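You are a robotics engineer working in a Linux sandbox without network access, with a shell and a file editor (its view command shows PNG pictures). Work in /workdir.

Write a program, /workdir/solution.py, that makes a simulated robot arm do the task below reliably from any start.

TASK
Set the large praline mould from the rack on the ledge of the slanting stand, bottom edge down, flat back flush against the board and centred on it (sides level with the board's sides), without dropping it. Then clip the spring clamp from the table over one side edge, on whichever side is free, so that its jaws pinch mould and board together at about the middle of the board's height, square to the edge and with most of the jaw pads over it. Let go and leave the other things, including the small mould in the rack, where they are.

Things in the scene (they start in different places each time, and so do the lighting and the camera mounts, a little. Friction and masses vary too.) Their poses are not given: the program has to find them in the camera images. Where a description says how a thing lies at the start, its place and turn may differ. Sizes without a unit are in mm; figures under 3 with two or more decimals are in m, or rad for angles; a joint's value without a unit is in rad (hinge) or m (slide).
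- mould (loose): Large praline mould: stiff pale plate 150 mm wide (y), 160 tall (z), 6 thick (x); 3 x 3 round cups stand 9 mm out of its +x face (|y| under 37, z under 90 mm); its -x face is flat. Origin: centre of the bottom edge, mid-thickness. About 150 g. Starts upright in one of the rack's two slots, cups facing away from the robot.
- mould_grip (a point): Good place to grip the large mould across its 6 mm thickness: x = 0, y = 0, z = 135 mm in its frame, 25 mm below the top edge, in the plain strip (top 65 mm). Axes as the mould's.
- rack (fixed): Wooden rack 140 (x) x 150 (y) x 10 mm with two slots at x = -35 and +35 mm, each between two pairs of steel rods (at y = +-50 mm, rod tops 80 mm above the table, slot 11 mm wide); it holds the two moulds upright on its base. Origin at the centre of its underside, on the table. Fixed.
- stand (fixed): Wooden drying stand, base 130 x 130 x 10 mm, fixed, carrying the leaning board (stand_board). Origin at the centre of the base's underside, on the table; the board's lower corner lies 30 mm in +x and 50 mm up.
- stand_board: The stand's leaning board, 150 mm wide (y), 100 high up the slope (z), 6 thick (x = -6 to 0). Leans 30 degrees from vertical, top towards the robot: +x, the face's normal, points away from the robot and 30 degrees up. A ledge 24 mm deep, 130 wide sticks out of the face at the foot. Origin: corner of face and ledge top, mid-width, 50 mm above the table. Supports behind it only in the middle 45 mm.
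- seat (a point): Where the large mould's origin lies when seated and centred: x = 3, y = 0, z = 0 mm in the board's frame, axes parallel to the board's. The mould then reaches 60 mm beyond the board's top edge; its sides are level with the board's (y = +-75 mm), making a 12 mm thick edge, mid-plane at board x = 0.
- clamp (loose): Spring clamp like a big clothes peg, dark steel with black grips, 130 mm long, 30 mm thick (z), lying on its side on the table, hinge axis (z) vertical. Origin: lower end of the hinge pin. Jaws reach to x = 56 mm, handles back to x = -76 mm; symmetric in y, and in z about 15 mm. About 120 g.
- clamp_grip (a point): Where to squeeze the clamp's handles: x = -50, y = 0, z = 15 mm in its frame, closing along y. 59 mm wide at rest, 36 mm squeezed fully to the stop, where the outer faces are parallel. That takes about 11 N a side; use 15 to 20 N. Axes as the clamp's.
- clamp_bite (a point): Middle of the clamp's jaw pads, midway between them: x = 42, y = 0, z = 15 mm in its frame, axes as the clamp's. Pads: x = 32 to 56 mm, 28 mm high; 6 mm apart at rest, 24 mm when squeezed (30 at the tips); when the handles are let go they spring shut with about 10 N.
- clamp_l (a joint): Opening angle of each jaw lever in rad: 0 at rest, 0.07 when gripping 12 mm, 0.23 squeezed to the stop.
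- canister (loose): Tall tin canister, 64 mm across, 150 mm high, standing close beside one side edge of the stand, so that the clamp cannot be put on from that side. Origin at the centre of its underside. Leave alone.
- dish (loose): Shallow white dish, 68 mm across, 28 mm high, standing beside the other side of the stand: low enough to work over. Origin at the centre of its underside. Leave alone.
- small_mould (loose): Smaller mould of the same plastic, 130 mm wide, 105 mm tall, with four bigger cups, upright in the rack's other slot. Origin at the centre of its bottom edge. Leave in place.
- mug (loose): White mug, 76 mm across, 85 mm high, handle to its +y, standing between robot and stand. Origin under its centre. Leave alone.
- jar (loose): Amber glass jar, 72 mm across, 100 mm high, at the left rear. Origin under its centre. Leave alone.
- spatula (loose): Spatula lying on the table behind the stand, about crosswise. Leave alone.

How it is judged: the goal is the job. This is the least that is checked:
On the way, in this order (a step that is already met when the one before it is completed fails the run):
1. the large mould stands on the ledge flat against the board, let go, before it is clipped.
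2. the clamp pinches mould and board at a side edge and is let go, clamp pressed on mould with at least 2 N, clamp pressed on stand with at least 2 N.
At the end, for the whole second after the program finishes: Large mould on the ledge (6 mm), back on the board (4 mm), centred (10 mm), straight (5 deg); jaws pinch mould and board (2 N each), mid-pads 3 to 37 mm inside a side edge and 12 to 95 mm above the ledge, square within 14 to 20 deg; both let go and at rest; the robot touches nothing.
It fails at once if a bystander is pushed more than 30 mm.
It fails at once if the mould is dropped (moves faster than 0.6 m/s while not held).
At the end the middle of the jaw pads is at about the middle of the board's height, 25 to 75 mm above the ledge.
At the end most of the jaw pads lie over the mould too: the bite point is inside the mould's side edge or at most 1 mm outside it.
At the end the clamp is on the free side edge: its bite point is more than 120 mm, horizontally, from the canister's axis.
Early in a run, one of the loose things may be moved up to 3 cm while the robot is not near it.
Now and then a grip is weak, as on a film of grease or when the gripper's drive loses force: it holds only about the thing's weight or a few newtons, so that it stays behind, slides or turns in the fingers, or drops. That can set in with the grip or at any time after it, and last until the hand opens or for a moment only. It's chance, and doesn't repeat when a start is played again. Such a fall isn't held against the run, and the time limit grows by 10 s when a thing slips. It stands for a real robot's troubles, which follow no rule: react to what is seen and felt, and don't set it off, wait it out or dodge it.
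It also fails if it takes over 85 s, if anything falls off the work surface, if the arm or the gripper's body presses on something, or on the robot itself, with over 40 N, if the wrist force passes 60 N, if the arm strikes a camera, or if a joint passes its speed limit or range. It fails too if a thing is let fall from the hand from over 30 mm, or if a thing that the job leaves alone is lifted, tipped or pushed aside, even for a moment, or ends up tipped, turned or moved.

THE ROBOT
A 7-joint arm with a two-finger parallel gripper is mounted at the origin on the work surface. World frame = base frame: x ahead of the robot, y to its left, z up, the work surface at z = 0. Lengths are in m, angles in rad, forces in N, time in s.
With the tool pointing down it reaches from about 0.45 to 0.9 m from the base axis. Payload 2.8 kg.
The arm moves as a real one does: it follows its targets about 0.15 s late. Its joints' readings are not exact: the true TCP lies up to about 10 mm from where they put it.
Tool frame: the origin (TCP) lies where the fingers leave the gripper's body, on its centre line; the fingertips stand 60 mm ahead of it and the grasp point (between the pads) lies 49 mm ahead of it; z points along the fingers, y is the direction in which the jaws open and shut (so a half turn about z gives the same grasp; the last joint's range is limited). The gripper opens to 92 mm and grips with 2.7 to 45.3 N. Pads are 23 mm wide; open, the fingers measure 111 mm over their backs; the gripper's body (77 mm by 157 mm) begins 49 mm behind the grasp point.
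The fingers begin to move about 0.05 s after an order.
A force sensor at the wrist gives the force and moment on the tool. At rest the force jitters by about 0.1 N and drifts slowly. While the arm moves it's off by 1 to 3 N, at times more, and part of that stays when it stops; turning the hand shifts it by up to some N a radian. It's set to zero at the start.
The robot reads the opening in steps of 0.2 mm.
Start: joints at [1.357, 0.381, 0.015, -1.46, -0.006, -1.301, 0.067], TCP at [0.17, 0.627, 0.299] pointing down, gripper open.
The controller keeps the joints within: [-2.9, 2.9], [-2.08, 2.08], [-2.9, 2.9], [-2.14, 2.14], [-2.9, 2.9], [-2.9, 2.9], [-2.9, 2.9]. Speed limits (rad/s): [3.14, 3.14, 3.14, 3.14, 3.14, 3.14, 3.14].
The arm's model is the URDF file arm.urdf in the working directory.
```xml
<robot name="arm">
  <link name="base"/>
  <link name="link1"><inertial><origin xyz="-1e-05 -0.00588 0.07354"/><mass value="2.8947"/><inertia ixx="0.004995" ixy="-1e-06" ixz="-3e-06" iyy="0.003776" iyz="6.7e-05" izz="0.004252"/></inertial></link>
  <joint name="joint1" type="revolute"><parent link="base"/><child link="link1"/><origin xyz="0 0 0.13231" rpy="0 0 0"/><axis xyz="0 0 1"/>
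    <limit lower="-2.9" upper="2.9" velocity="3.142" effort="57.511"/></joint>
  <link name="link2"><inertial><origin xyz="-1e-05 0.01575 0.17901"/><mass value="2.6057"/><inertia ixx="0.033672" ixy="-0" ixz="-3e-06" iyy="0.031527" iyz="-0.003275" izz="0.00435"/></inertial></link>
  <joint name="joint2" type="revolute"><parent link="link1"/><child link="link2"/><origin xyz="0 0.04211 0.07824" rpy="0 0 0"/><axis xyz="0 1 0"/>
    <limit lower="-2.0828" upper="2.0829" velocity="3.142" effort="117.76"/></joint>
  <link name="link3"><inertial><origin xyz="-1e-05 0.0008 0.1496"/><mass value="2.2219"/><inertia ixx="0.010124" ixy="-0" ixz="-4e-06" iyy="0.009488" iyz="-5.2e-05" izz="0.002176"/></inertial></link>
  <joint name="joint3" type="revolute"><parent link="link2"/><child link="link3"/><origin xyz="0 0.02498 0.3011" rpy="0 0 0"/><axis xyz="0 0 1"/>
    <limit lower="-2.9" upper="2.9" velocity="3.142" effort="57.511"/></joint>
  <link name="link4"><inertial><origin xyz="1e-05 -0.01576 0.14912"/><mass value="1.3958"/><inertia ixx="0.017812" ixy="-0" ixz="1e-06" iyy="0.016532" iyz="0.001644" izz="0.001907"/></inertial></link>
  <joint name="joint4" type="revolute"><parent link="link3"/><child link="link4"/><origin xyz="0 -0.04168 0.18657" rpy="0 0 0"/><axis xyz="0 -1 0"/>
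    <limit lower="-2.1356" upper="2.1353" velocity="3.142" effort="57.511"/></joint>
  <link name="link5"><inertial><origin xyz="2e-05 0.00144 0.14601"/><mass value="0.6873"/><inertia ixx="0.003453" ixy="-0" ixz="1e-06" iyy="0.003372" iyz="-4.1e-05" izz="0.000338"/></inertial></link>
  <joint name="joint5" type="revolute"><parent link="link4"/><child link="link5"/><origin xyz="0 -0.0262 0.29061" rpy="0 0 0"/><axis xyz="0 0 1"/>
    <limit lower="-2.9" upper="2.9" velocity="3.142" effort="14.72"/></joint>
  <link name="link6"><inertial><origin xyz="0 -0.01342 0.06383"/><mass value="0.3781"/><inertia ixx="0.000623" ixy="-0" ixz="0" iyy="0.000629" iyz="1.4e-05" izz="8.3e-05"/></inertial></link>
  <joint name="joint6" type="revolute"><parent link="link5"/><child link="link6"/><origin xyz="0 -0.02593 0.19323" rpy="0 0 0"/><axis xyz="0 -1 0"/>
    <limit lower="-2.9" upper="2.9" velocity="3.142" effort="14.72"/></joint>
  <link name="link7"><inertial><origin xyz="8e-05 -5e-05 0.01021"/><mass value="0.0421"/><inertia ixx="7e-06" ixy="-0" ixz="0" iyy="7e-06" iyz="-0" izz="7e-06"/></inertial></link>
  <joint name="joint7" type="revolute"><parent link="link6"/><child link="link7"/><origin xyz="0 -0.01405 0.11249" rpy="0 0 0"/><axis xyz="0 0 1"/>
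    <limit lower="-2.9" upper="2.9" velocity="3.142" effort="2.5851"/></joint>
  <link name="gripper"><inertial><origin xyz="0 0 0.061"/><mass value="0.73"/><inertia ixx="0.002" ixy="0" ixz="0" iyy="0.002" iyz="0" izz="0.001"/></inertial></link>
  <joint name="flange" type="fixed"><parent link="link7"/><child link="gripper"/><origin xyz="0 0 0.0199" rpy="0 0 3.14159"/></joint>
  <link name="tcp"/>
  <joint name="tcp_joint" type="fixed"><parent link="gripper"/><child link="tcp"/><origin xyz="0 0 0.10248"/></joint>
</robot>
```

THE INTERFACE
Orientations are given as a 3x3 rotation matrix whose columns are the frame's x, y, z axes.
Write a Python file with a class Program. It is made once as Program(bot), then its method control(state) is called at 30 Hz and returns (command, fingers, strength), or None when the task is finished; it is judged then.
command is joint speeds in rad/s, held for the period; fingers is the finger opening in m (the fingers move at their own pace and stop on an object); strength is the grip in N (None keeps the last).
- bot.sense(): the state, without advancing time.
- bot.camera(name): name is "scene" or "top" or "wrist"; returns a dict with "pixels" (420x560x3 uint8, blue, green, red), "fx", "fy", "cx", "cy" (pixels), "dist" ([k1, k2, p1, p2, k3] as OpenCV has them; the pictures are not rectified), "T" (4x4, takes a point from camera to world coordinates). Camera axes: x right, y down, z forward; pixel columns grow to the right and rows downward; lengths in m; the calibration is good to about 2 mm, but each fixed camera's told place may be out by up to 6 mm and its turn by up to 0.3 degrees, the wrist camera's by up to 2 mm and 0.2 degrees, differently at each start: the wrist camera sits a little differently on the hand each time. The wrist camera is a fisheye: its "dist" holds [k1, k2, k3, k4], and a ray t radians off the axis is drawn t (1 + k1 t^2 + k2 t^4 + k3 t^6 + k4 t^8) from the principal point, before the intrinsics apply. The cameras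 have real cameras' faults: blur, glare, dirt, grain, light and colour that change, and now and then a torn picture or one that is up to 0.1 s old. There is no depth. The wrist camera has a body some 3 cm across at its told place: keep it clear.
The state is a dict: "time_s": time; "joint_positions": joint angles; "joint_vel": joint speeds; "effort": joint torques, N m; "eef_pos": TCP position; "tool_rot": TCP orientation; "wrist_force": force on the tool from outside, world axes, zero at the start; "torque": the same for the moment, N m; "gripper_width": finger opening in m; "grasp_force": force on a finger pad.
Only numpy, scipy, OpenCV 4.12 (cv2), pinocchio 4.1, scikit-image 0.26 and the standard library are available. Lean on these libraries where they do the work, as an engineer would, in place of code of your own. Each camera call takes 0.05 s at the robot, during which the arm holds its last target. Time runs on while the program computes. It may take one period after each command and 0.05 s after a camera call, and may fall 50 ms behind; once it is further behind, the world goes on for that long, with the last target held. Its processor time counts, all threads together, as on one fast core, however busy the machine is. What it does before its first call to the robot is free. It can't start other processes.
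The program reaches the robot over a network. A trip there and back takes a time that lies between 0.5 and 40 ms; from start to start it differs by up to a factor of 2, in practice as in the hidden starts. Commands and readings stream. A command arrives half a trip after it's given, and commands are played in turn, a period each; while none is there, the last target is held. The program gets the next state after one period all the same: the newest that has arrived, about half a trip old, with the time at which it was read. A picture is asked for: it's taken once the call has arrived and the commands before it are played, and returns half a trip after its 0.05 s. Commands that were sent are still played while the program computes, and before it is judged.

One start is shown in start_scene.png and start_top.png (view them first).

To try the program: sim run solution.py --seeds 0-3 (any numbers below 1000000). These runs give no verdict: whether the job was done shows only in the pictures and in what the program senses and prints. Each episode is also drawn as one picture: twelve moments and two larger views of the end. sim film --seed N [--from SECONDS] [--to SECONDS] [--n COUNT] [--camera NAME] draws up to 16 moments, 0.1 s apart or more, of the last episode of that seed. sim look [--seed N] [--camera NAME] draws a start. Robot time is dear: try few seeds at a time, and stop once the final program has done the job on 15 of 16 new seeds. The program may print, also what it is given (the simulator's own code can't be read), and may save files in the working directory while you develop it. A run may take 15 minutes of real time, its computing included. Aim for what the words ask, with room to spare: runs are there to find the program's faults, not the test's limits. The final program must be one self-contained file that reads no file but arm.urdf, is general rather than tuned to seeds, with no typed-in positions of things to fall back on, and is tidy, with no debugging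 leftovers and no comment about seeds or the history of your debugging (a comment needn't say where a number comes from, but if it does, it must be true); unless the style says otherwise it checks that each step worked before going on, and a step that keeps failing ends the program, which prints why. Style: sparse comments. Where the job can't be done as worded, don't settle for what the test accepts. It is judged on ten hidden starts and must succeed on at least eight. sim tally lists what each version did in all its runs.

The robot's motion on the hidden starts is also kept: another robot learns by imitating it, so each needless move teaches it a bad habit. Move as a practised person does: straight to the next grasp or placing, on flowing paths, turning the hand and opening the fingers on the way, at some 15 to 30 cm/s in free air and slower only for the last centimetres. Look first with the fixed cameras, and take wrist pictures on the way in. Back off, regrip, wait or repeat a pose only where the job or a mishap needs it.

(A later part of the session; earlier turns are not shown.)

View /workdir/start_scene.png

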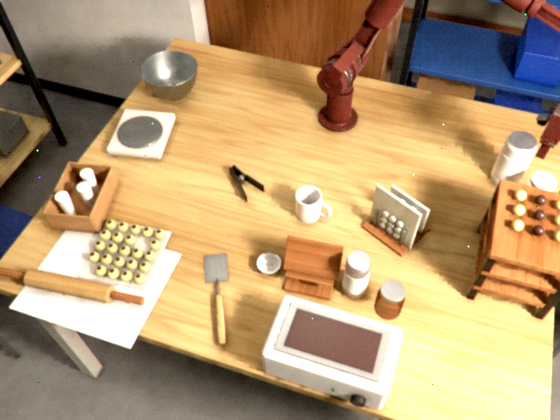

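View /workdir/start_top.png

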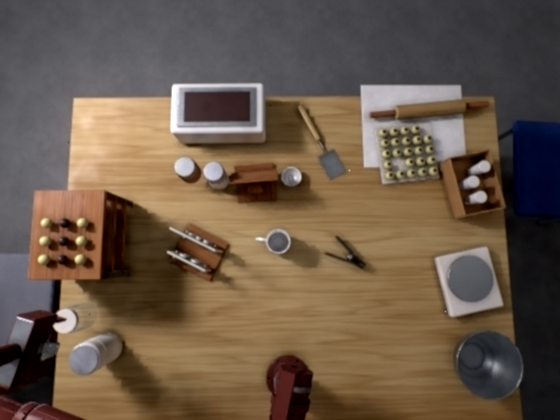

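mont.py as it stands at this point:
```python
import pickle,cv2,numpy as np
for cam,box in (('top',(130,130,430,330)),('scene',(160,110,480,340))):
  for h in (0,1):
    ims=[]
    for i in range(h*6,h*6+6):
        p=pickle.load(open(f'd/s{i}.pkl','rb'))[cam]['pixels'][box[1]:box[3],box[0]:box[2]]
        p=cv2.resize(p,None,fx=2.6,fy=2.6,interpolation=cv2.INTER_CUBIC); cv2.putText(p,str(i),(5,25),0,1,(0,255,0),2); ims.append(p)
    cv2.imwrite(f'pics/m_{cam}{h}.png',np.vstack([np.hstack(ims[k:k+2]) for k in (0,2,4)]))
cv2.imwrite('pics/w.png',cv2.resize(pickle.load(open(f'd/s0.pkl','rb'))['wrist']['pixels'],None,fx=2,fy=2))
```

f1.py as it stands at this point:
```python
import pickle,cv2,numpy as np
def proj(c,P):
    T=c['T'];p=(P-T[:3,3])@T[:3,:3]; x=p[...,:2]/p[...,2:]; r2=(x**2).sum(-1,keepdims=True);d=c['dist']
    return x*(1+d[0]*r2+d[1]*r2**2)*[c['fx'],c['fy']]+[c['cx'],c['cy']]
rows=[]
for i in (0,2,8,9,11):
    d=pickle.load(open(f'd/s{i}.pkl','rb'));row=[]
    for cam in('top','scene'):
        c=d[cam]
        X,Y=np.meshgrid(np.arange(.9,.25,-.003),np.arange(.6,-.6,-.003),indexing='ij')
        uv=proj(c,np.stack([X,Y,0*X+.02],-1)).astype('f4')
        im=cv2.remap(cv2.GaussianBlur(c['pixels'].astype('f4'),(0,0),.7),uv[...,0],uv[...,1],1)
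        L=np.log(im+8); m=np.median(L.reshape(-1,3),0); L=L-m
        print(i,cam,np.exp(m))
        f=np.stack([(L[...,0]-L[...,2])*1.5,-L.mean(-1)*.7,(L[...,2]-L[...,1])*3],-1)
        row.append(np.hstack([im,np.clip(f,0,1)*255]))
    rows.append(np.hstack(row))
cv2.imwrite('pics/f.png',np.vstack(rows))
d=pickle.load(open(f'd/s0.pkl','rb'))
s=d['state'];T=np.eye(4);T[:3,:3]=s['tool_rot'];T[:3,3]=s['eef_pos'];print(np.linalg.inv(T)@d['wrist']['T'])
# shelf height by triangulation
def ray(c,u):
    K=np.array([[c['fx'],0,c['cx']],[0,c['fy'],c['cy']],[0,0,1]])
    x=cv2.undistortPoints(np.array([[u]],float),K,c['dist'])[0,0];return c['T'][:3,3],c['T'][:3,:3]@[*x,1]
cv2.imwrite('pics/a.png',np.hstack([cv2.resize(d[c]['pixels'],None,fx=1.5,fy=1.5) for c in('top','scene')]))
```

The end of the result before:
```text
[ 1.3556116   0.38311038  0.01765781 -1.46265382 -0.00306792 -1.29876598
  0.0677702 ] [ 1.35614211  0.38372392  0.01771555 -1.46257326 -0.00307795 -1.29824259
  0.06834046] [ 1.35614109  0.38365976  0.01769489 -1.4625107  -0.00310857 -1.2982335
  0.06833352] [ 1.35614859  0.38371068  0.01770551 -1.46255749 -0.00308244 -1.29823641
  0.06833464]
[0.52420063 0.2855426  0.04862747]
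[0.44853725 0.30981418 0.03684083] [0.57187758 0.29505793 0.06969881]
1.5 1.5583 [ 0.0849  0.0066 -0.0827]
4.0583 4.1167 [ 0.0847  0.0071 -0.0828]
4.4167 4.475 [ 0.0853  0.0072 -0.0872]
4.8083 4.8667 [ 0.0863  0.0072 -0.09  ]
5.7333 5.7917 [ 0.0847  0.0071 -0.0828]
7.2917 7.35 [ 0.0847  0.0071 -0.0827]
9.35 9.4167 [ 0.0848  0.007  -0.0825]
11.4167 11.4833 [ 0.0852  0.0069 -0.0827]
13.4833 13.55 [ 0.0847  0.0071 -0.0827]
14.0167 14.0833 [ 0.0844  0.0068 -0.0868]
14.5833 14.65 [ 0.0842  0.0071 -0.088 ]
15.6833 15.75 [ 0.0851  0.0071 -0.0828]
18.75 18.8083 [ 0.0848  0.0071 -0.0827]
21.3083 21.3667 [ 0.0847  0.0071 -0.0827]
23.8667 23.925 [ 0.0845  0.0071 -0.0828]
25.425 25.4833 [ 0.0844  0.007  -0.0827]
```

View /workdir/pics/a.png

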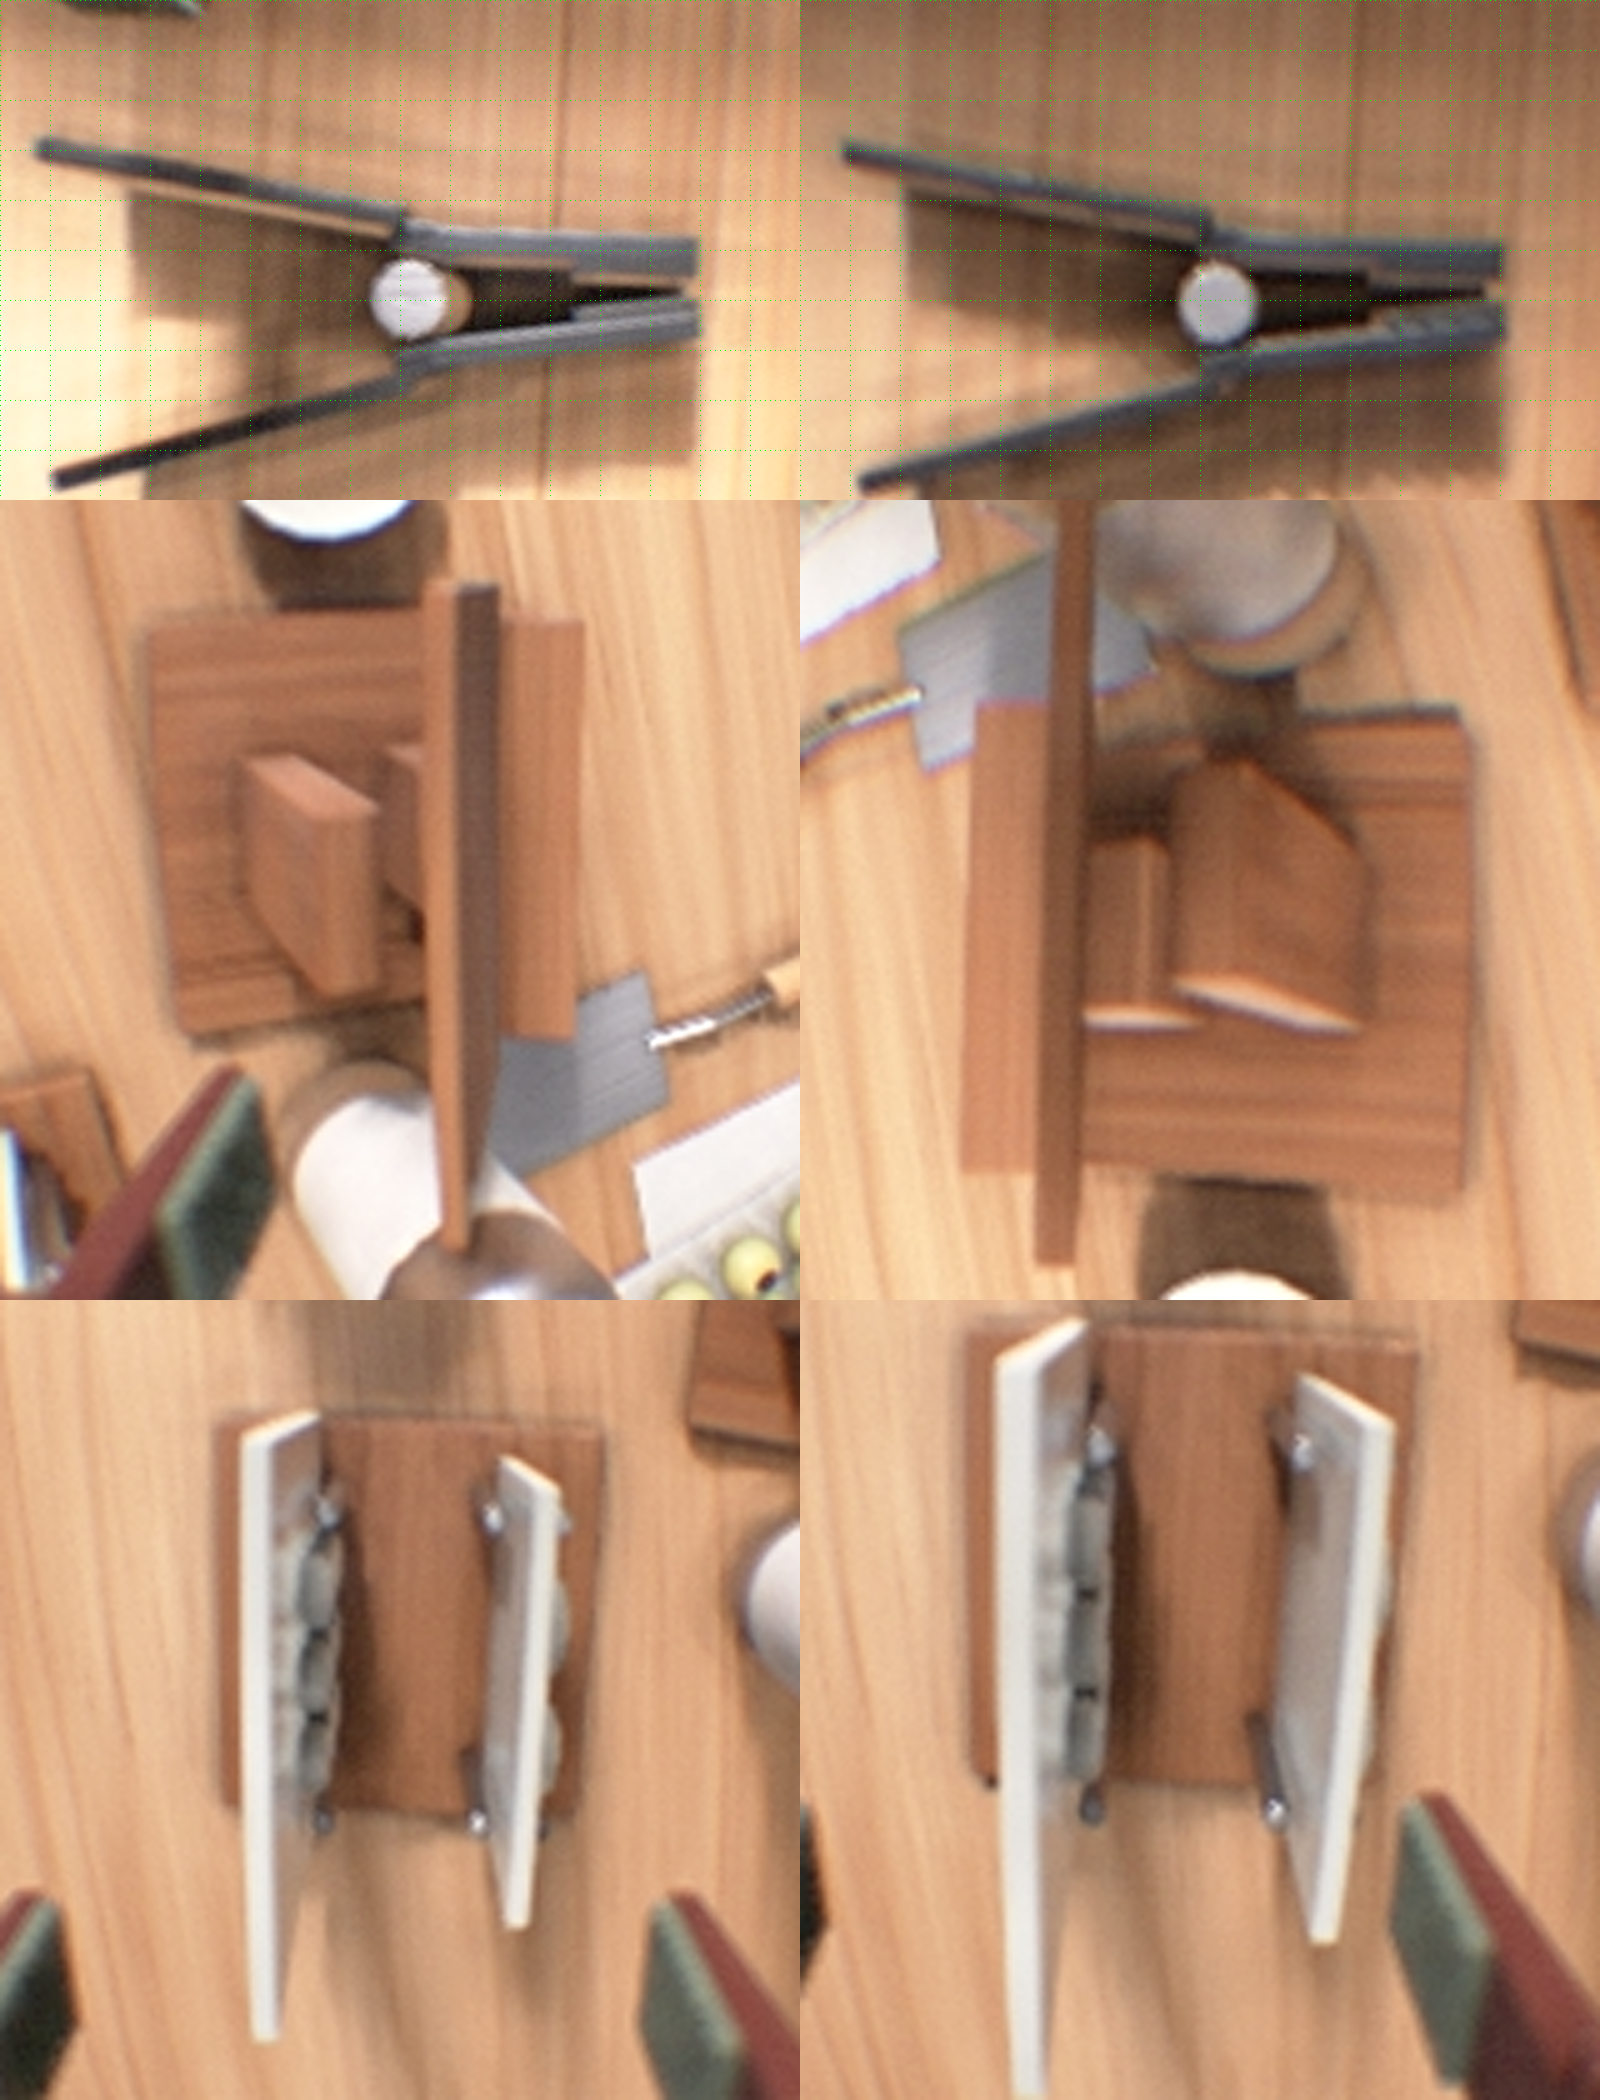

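```bash
cd /workdir; cat > p1_vision.py <<'E'
"""Sets the large praline mould on the drying stand and clips it to the board."""
import itertools

import cv2
import numpy as np
import pinocchio as pin
from scipy.interpolate import BSpline
from scipy.spatial.transform import Rotation

cv2.setNumThreads(1)
MM = 1e-3
DT = 1 / 30


def frame(x=0.0, y=0.0, z=0.0, roll=0.0, pitch=0.0, yaw=0.0):
    return pose(np.array([x, y, z]), pin.rpy.rpyToMatrix(roll, pitch, yaw))


def pose(p, R):
    T = np.eye(4)
    T[:3, :3], T[:3, 3] = R, p
    return T


def nudge(d):
    return pose(d[:3], pin.exp3(np.array(d[3:], float)))


def gap(A, B):
    """The nudge, in A's frame, that takes A to B."""
    D = inv(A) @ B
    return np.r_[D[:3, 3], pin.log3(np.ascontiguousarray(D[:3, :3]))]


def apply(T, points):
    return points @ T[:3, :3].T + T[:3, 3]


def heading(T):
    return np.arctan2(T[1, 0], T[0, 0])


inv, norm = np.linalg.inv, np.linalg.norm

# ---------------------------------------------------------------- shapes

# Weights on log blue, green and red that rise from the background into each material.
PALE, WOOD, STEEL = np.array([1.1, 0.1, -0.8]), np.array([-0.7, -0.6, 0.6]), np.array([0.2, -0.3, -0.8])


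def box(x, y, z, T=np.eye(4)):
    """A box from its extents in mm in the frame T, as centre frame and half sizes."""
    span = np.array([x, y, z], float) * MM
    return T @ frame(*span.mean(1)), np.abs(span[:, 1] - span[:, 0]) / 2


def moved(T, boxes):
    return [(T @ C, half) for C, half in boxes]


def crossings(boxes, eye, points):
    """Where each ray enters each box: 0 at the eye, 1 at the point, inf for a miss."""
    frames = inv(np.array([C for C, _ in boxes]))
    half = np.array([h for _, h in boxes])[:, :, None] - 0.2 * MM
    start = (frames[:, :3, :3] @ eye + frames[:, :3, 3])[:, :, None]
    ray = frames[:, :3, :3] @ (points - eye).T + 1e-12
    a, b = (-half - start) / ray, (half - start) / ray
    near, far = np.minimum(a, b).max(1), np.maximum(a, b).min(1)
    return np.where((near < far) & (far > 0), near, np.inf)


class Shape:
    """Boxes of one material, with points along their edges. `extra` boxes only hide things."""

    def __init__(self, colour, boxes, extra=(), step=6 * MM):
        self.colour, self.boxes = colour, list(boxes) + list(extra)
        rows = []
        for C, half in boxes:
            for k, s, t in itertools.product(range(3), (-1, 1), (-1, 1)):
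                i, j = (k + 1) % 3, (k + 2) % 3
                count = max(3, round(2 * half[k] / step))
                middle = C[:3, 3] + s * half[i] * C[:3, i] + t * half[j] * C[:3, j]
                for u in ((np.arange(count) + 0.5) / count * 2 - 1) * (half[k] - 0.7 * MM):
                    rows.append([middle + u * C[:3, k], C[:3, k], s * C[:3, i], t * C[:3, j]])
        self.points, self.along, self.face_a, self.face_b = np.array(rows).transpose(1, 0, 2)


def clamp_boxes(opening):
    """The clamp about its bite point, with its levers at the given angle."""
    boxes = []
    for s in (1, -1):
        jaw = frame(-0.042, yaw=s * (opening - 0.07))
        handle = frame(-0.042, yaw=s * (opening - 0.23))
        boxes += [box((-2, 56), (9.5 * s, 14 * s), (-15, 15), jaw), box((32, 56), (6 * s, 9.5 * s), (-14, 14), jaw),
                  box((-79, -4), (14 * s, 18 * s), (-15, 15), handle)]
    return boxes


def clamp_shape(opening):
    return Shape(STEEL, clamp_boxes(opening), [box((-49, -35), (-7, 7), (-15, 18))], 4 * MM)


def hand_boxes(width):
    w = width / MM / 2
    return [box((-39, 39), (-79, 79), (-100, 0)), box((-12, 12), (w, w + 11), (0, 60)),
            box((-12, 12), (-w - 11, -w), (0, 60))]


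BOARD = frame(0.030, 0, 0.050, pitch=-np.pi / 6)
SEAT = BOARD @ frame(0.003)
STAND = Shape(WOOD, [box((-6, 0), (-75, 75), (-6, 100), BOARD), box((0, 24), (-65, 65), (-6, 0), BOARD),
                     box((-65, 65), (-65, 65), (0, 10))], [box((-35, 35), (-23, 23), (10, 45))])
MOULD = Shape(PALE, [box((-3, 3), (-75, 75), (0, 160))], [box((3, 12), (-37, 37), (12, 90))])
SMALL_MOULD = Shape(PALE, [box((-3, 3), (-65, 65), (0, 105))], [box((3, 12), (-40, 40), (12, 90))])
RACK = Shape(WOOD, [box((-70, 70), (-75, 75), (0, 10))])
CLAMP = clamp_shape(0.0)
LYING = frame(0.042, 0, 0.015)
ROUND = {"canister": (0.032, 0.150), "mug": (0.038, 0.085), "jar": (0.036, 0.100), "dish": (0.034, 0.028)}


def slot(side):
    return frame(side * 0.035, 0, 0.010)


def rim(shape, T=np.eye(4), lowest=0.0):
    """A shape's level upper edges as (colour, points, inward directions), for searching from above."""
    points = apply(T, shape.points)
    along, a, b = (v @ T[:3, :3].T for v in (shape.along, shape.face_a, shape.face_b))
    keep = (np.abs(along[:, 2]) < 0.1) & (np.maximum(a[:, 2], b[:, 2]) > 0.8) & (points[:, 2] > lowest)
    inward = -np.where((a[:, 2] < b[:, 2])[:, None], a, b)[keep, :2]
    return shape.colour, points[keep], inward / norm(inward, axis=1, keepdims=True)


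def circle(radius, height):
    turn = np.linspace(0, 2 * np.pi, 40, endpoint=False)
    out = np.c_[np.cos(turn), np.sin(turn)]
    return PALE, np.c_[radius * out, np.full(len(out), height)], -out


# ---------------------------------------------------------------- vision

LOG = np.log(np.arange(256, dtype=np.float32) + 20)


class View:
    def __init__(self, picture):
        self.T, self.dist = np.array(picture["T"]), np.array(picture["dist"])
        self.focal, self.centre = np.array([picture["fx"], picture["fy"]]), np.array([picture["cx"], picture["cy"]])
        self.image = cv2.GaussianBlur(cv2.LUT(picture["pixels"], LOG), (0, 0), 0.8)

    def project(self, points):
        p = (points - self.T[:3, 3]) @ self.T[:3, :3]
        r = np.hypot(p[..., 0], p[..., 1]) + 1e-9
        if len(self.dist) == 4:
            t, terms = np.arctan2(r, p[..., 2]), self.dist
        else:
            t, terms = r / p[..., 2], self.dist[[0, 1, 4]]
        scale = t * np.polyval([*terms[::-1], 1], t * t) / r
        return p[..., :2] * scale[..., None] * self.focal + self.centre

    def sample(self, pixels, image=None):
        return cv2.remap(self.image if image is None else image, pixels.astype(np.float32), None,
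                         cv2.INTER_LINEAR, borderMode=cv2.BORDER_REPLICATE)


class Plan:
    """The fixed cameras' pictures, laid on level planes over a patch of table, for template search."""
    CELL, MARGIN = 4 * MM, 28

    def __init__(self, views, low, high):
        self.views, self.planes = views, {}
        axes = [np.arange(a - self.MARGIN * self.CELL, b + self.MARGIN * self.CELL, self.CELL) for a, b in zip(low, high)]
        self.grid = np.stack(np.meshgrid(*axes, indexing="ij"), -1)
        self.xy = self.grid[self.MARGIN:-self.MARGIN, self.MARGIN:-self.MARGIN]

    def slopes(self, colour, height):
        key = tuple(colour), height
        if key not in self.planes:
            points = np.dstack([self.grid, np.full(self.grid.shape[:2], height)])
            planes = []
            for view in self.views:
                value = cv2.transform(view.sample(view.project(points)), colour[None])
                slope = np.array([cv2.Sobel(value, -1, 0, 1), cv2.Sobel(value, -1, 1, 0)]) / 8
                planes.append(slope / (np.hypot(*slope) + 0.04))
            self.planes[key] = np.array(planes)
        return self.planes[key]

    def score(self, rims, yaw=0.0):
        R = frame(yaw=yaw)[:2, :2]
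        rows, columns = self.xy.shape[:2]
        total, count = np.zeros((len(self.views), rows, columns), np.float32), 0
        for colour, points, inward in rims:
            heights = np.round(points[:, 2] / 0.005) * 0.005
            cells = np.round(points[:, :2] @ R.T / self.CELL).astype(int) + self.MARGIN
            directions = np.round(inward @ R.T, 2)
            facing = {}
            for height, (i, j), (a, b) in zip(heights, cells, directions.tolist()):
                if (height, a, b) not in facing:
                    slopes = self.slopes(colour, height)
                    facing[height, a, b] = slopes[:, 0] * a + slopes[:, 1] * b
                total += facing[height, a, b][:, i:i + rows, j:j + columns]
            count += len(points)
        # The cameras may disagree by a cell or two.
        return sum(cv2.dilate(t, np.ones((3, 3))) + 0.1 * t for t in total) / (1.1 * count * len(total))

    def peaks(self, rims, yaws, count):
        scores = np.array([self.score(rims, yaw) for yaw in yaws])
        best, found = scores.max(0), []
        for _ in range(count):
            i, j = np.unravel_index(best.argmax(), best.shape)
            found.append((best[i, j], frame(*self.xy[i, j], yaw=yaws[scores[:, i, j].argmax()])))
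            best[norm(self.xy - self.xy[i, j], axis=2) < 0.025] = -1
        return found


class Edges:
    """The edges of a posed shape that one view shows, and how they move as the pose is nudged."""

    def __init__(self, view, shape, T, blockers):
        eye = apply(inv(T), view.T[:3, 3])
        sight = eye - shape.points
        sight /= norm(sight, axis=1, keepdims=True)
        a, b = (shape.face_a * sight).sum(1), (shape.face_b * sight).sum(1)
        hits = crossings(shape.boxes + moved(inv(T), blockers), eye, shape.points)
        pixels = view.project(apply(T, shape.points))
        inside = ((pixels > 8) & (pixels < np.array(view.image.shape[1::-1]) - 8)).all(1)
        seen = (np.maximum(a, b) > 0) & (hits.min(0) > 0.999) & inside & (np.abs((shape.along * sight).sum(1)) < 0.97)
        points, self.pixels = shape.points[seen], pixels[seen]
        outward = (shape.face_a + shape.face_b)[seen]
        # Only an outline against another material has a known sense.
        backed = np.isfinite(crossings(shape.boxes, eye, points + 0.7 * MM * outward)).any(0)
        self.outline = (np.minimum(a, b)[seen] < 0.04) & ~backed
        self.weight = np.where(self.outline, 1.0, 0.4)
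        shift = view.project(apply(T, points[:, None] + 1e-5 * np.eye(3))) - self.pixels[:, None]
        shift /= 1e-5
        self.motion = np.concatenate([shift, np.cross(points[:, :, None], shift, axis=1)], 1)
        tangent = np.einsum("nk,nkd->nd", shape.along[seen], shift)
        normal = tangent[:, ::-1] * [1, -1] / norm(tangent, axis=1, keepdims=True)
        self.normal = normal * -np.sign(np.einsum("nk,nkd,nd->n", outward, shift, normal))[:, None]
        self.view, self.colour = view, shape.colour

    def strength(self, change):
        """Edge strength in 0..1 from the change of log colour across each edge point."""
        signed = np.maximum(change @ self.colour.astype(np.float32), 0)
        return np.where(self.outline[:, None], signed, 0.5 * np.sqrt((change * change).sum(-1)))

    def vote(self, nudges):
        at = self.pixels[:, None] + nudges @ self.motion
        step = 1.5 * self.normal[:, None]
        strength = self.strength(self.view.sample(at + step) - self.view.sample(at - step))
        return self.weight @ (strength / (strength + 0.15)) / self.weight.sum()

    def crests(self, reach):
        """Offsets and strengths of the edges met along each point's normal."""
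        offsets = np.arange(-reach - 2, reach + 3)
        profile = self.view.sample(self.pixels[:, None] + offsets[:, None] * self.normal[:, None])
        s = self.strength(profile[:, 2:] - profile[:, :-2])
        left, middle, right = s[:, :-2], s[:, 1:-1], s[:, 2:]
        crest = (middle > left) & (middle >= right)
        between = 0.5 * (right - left) / np.where(crest, 2 * middle - left - right, np.inf)
        return offsets[2:-2] + between, crest * middle ** 2 / (middle ** 2 + 0.07 ** 2)


def fit(view, shape, T, spread, blockers=(), search=None):
    """Fits a shape's pose to a view, given the prior spread of each nudge and, optionally, nudges to try first.
    Returns the pose and the share of its edges that the picture bears out."""
    spread, prior = np.array(spread) + 1e-7, T
    if search is not None:
        edges = Edges(view, shape, T, blockers)
        if len(edges.pixels) < 12:
            return T, 0.0
        T = prior = T @ nudge(search[edges.vote(search).argmax()])
    for widths in ((3.0, 2.5, 2.0, 1.6), (1.6, 1.3, 1.0, 1.0)):
        edges = Edges(view, shape, T, blockers)
        if len(edges.pixels) < 12:
            return T, 0.0
        offsets, strength = edges.crests(6)
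        J = np.einsum("nkd,nd->nk", edges.motion, edges.normal)
        d, so_far = np.zeros(6), gap(prior, T)
        for width in np.repeat(widths, 2):
            like = strength * np.exp(-0.5 * ((offsets - (J @ d)[:, None]) / width) ** 2)
            total = like.sum(1)
            w = edges.weight * total / (total + 0.15) / (2 * width) ** 2
            aim = (like * offsets).sum(1) / (total + 1e-9)
            d = np.linalg.solve(J.T * w @ J + np.diag(spread ** -2), J.T * w @ aim - so_far / spread ** 2)
        T = T @ nudge(d)
    return T, float(edges.weight @ like.max(1) / edges.weight.sum())


def lattice(x=0.0, y=0.0, z=0.0, roll=0.0, pitch=0.0, yaw=0.0, step=3 * MM, turn=0.04):
    steps = [step] * 3 + [turn] * 3
    axes = [np.arange(-round(r / s), round(r / s) + 1) * s for r, s in zip((x, y, z, roll, pitch, yaw), steps)]
    return np.stack(np.meshgrid(*axes), -1).reshape(-1, 6)


def average(poses):
    return poses[0] @ nudge(np.median([gap(poses[0], T) for T in poses], axis=0))


ON_TABLE = (0.01, 0.01, 0, 0, 0, 0.1)


def fit_fixed(views, shape, T, blockers=(), search=lattice(0.009, 0.009, yaw=0.08)):
    """Each fixed camera has its own error, so each is fitted alone."""
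    poses, scores = zip(*[fit(view, shape, T, ON_TABLE, blockers, search) for view in views])
    weights = np.array(scores) ** 2 + 1e-6
    mean = weights @ np.array([gap(T, P) for P in poses]) / weights.sum()
    return float(np.mean(scores)), T @ nudge(mean)


def best(candidates):
    return max(candidates, key=lambda c: c[0])


def turns(limit):
    return np.radians(np.arange(-limit, limit + 1, 10))


def find_stand(plan):
    peaks = plan.peaks([rim(STAND)], turns(40), 3)
    return best(fit_fixed(plan.views, STAND, T) for _, T in peaks)


def find_rack(plan):
    """Returns the score and the poses of the rack, the large mould and the small mould."""
    found = []
    for side in (-1, 1):
        rims = [rim(RACK), rim(MOULD, slot(side)), rim(SMALL_MOULD, slot(-side))]
        for _, T in plan.peaks(rims, turns(70), 1):
            large, small = T @ slot(side), T @ slot(-side)
            a, large = fit_fixed(plan.views, MOULD, large, moved(small, SMALL_MOULD.boxes), lattice(0.009, 0.03, yaw=0.08))
            b, small = fit_fixed(plan.views, SMALL_MOULD, small, moved(large, MOULD.boxes), lattice(0.009, 0.03, yaw=0.08))
            c, T = fit_fixed(plan.views, RACK, T, moved(large, MOULD.boxes) + moved(small, SMALL_MOULD.boxes))
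            found.append(((a + b + c) / 3, T, large, small))
    return best(found)


def find_clamp(plan):
    peaks = plan.peaks([rim(Shape(STEEL, CLAMP.boxes[:6], step=9 * MM), LYING)], turns(180)[1:], 4)
    return best(fit_fixed(plan.views, CLAMP, T @ LYING) for _, T in peaks)


def find_round(plan, name, near=None, within=0.05):
    score = plan.score([circle(*ROUND[name])])
    if near is not None:
        score = np.where(norm(plan.xy - near, axis=2) < within, score, -1)
    i = np.unravel_index(score.argmax(), score.shape)
    return float(score[i]), plan.xy[i]


def find_sides(plan, stand):
    """Returns the margin of the decision, the free side's sign along the stand's y, and the canister's and dish's places."""
    options = []
    for side in (-1, 1):
        a, canister = find_round(plan, "canister", apply(stand, np.array([0, -side * 0.13, 0]))[:2])
        b, dish = find_round(plan, "dish", apply(stand, np.array([0, side * 0.13, 0]))[:2])
        options.append((a + b, side, canister, dish))
    return abs(options[0][0] - options[1][0]), *best(options)[1:]

E
cat > tv.py <<'E'
import pickle,sys,time,glob
exec(open('p1_vision.py').read())
np.set_printoptions(precision=3,suppress=True,linewidth=160)
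def draw(im,v,shape,T,k,off,col=(0,255,0),bl=()):
    e=Edges(v,shape,T,bl)
    for p,o in zip(e.pixels,e.outline): cv2.circle(im,tuple(np.int32((p-off+.5)*k-.5)),1,col if o else (255,0,255),-1)
if __name__=='__main__':
  ims=[];RES={}
  for i in range(int(sys.argv[1]),int(sys.argv[2])):
    d=pickle.load(open(f'd/s{i}.pkl','rb'));t=[time.process_time()]
    V=[View(d['top']),View(d['scene'])];pl=Plan(V,(.25,-.55),(.85,.55))
    s=find_stand(pl);t+=[time.process_time()];r=find_rack(pl);t+=[time.process_time()];c=find_clamp(pl);t+=[time.process_time()]
    sd=find_sides(pl,s[1]);mug=find_round(pl,'mug');jar=find_round(pl,'jar');t+=[time.process_time()]
    f=lambda T:np.r_[T[:2,3],heading(T)]
    print(i,np.diff(t).round(2),'st %.2f'%s[0],f(s[1]),'rk %.2f'%r[0],f(r[1]),'cl %.2f'%c[0],f(c[1]),'side %.2f %d'%sd[:2],'%.2f %.2f'%(mug[0],jar[0]),apply(inv(s[1]),np.r_[sd[2],0])[:2],gap(r[1],r[2])[:2])
    RES[i]=dict(stand=s[1],rack=r[1],mould=r[2],small=r[3],clamp=c[1],side=sd[1],canister=sd[2],dish=sd[3],mug=mug[1],jar=jar[1])
    b=(120,130,440,310);k=1.7;v=V[0]
    im=cv2.resize(d['top']['pixels'][b[1]:b[3],b[0]:b[2]],None,fx=k,fy=k)
    for sh,T in((STAND,s[1]),(RACK,r[1]),(MOULD,r[2]),(SMALL_MOULD,r[3]),(CLAMP,c[1])): draw(im,v,sh,T,k,b[:2])
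    for n,xy,col in(('canister',sd[2],(0,0,255)),('dish',sd[3],(255,0,0)),('mug',mug[1],(0,255,255)),('jar',jar[1],(255,255,0))):
        for p in v.project(circle(*ROUND[n])[1]+np.r_[xy,0]): cv2.circle(im,tuple(np.int32((p-b[:2])*k)),1,col,-1)
    cv2.putText(im,str(i),(5,25),0,1,(0,255,0),2);ims.append(im)
  ims+=[0*ims[0]]*(-len(ims)%3)
  cv2.imwrite('pics/a.png',np.vstack([np.hstack(ims[k:k+3]) for k in range(0,len(ims),3)]))
  pickle.dump(RES,open('d/res%s.pk'%sys.argv[1],'wb'))
E
export OMP_NUM_THREADS=1 OPENBLAS_NUM_THREADS=1; python3 tv.py 0 12
```

View /workdir/pics/a.png

```text
0 [0.12 0.19 0.16 0.07] st 0.59 [ 0.61  -0.086 -0.21 ] rk 0.64 [ 0.421 -0.201 -0.136] cl 0.41 [ 0.778 -0.458 -1.366] side 0.48 1 0.54 0.67 [-0.003 -0.119] [-0.033  0.004]
1 [0.09 0.18 0.15 0.07] st 0.57 [ 0.62  -0.021  0.213] rk 0.68 [ 0.531 -0.249 -0.146] cl 0.61 [ 0.482  0.21  -2.749] side 0.48 1 0.62 0.70 [ 0.016 -0.123] [ 0.039 -0.005]
2 [0.1  0.19 0.15 0.05] st 0.58 [ 0.516  0.021 -0.157] rk 0.68 [ 0.414 -0.272 -0.336] cl 0.55 [ 0.377  0.23  -2.95 ] side 0.34 -1 0.66 0.58 [0.002 0.126] [-0.035 -0.004]
3 [0.09 0.18 0.15 0.05] st 0.63 [0.566 0.069 0.047] rk 0.71 [ 0.409 -0.243 -0.262] cl 0.59 [0.493 0.313 0.696] side 0.48 -1 0.53 0.61 [0.022 0.124] [0.033 0.001]
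4 [0.09 0.18 0.15 0.07] st 0.55 [ 0.627  0.005 -0.159] rk 0.66 [ 0.515 -0.232 -0.233] cl 0.68 [ 0.573  0.232 -1.36 ] side 0.55 -1 0.63 0.71 [0.021 0.118] [-0.036  0.009]
5 [0.1  0.18 0.15 0.05] st 0.63 [ 0.606 -0.103 -0.218] rk 0.66 [ 0.442 -0.237 -0.302] cl 0.51 [0.625 0.208 0.095] side 0.37 -1 0.63 0.74 [0.006 0.121] [ 0.032 -0.003]
6 [0.09 0.18 0.15 0.05] st 0.64 [ 0.591  0.054 -0.198] rk 0.68 [ 0.455 -0.228 -0.114] cl 0.66 [ 0.428  0.384 -2.619] side 0.47 -1 0.67 0.75 [0.008 0.12 ] [-0.038  0.008]
7 [0.1  0.18 0.15 0.07] st 0.53 [ 0.596  0.139 -0.125] rk 0.73 [ 0.505 -0.223  0.216] cl 0.63 [ 0.475  0.176 -1.295] side 0.44 1 0.66 0.55 [ 0.009 -0.117] [-0.035  0.003]
8 [0.1  0.18 0.16 0.05] st 0.67 [0.654 0.015 0.122] rk 0.66 [ 0.493  0.246 -0.177] cl 0.66 [ 0.495 -0.244  0.88 ] side 0.47 -1 0.70 0.75 [-0.013  0.125] [-0.037  0.01 ]
9 [0.09 0.18 0.15 0.05] st 0.62 [ 0.559 -0.005  0.109] rk 0.67 [ 0.44  -0.295 -0.254] cl 0.55 [0.435 0.289 1.595] side 0.41 -1 0.67 0.68 [0.005 0.123] [-0.035 -0.004]
10 [0.1  0.19 0.16 0.07] st 0.60 [ 0.614  0.103 -0.177] rk 0.66 [0.435 0.399 0.644] cl 0.64 [ 0.404 -0.449 -0.614] side 0.62 -1 0.67 0.70 [-0.001  0.12 ] [0.035 0.003]
11 [0.1  0.18 0.16 0.05] st 0.67 [ 0.565 -0.047 -0.196] rk 0.58 [ 0.434  0.37  -0.517] cl 0.55 [ 0.432 -0.199  0.602] side 0.52 -1 0.58 0.61 [-0.011  0.121] [-0.038 -0.001]
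```

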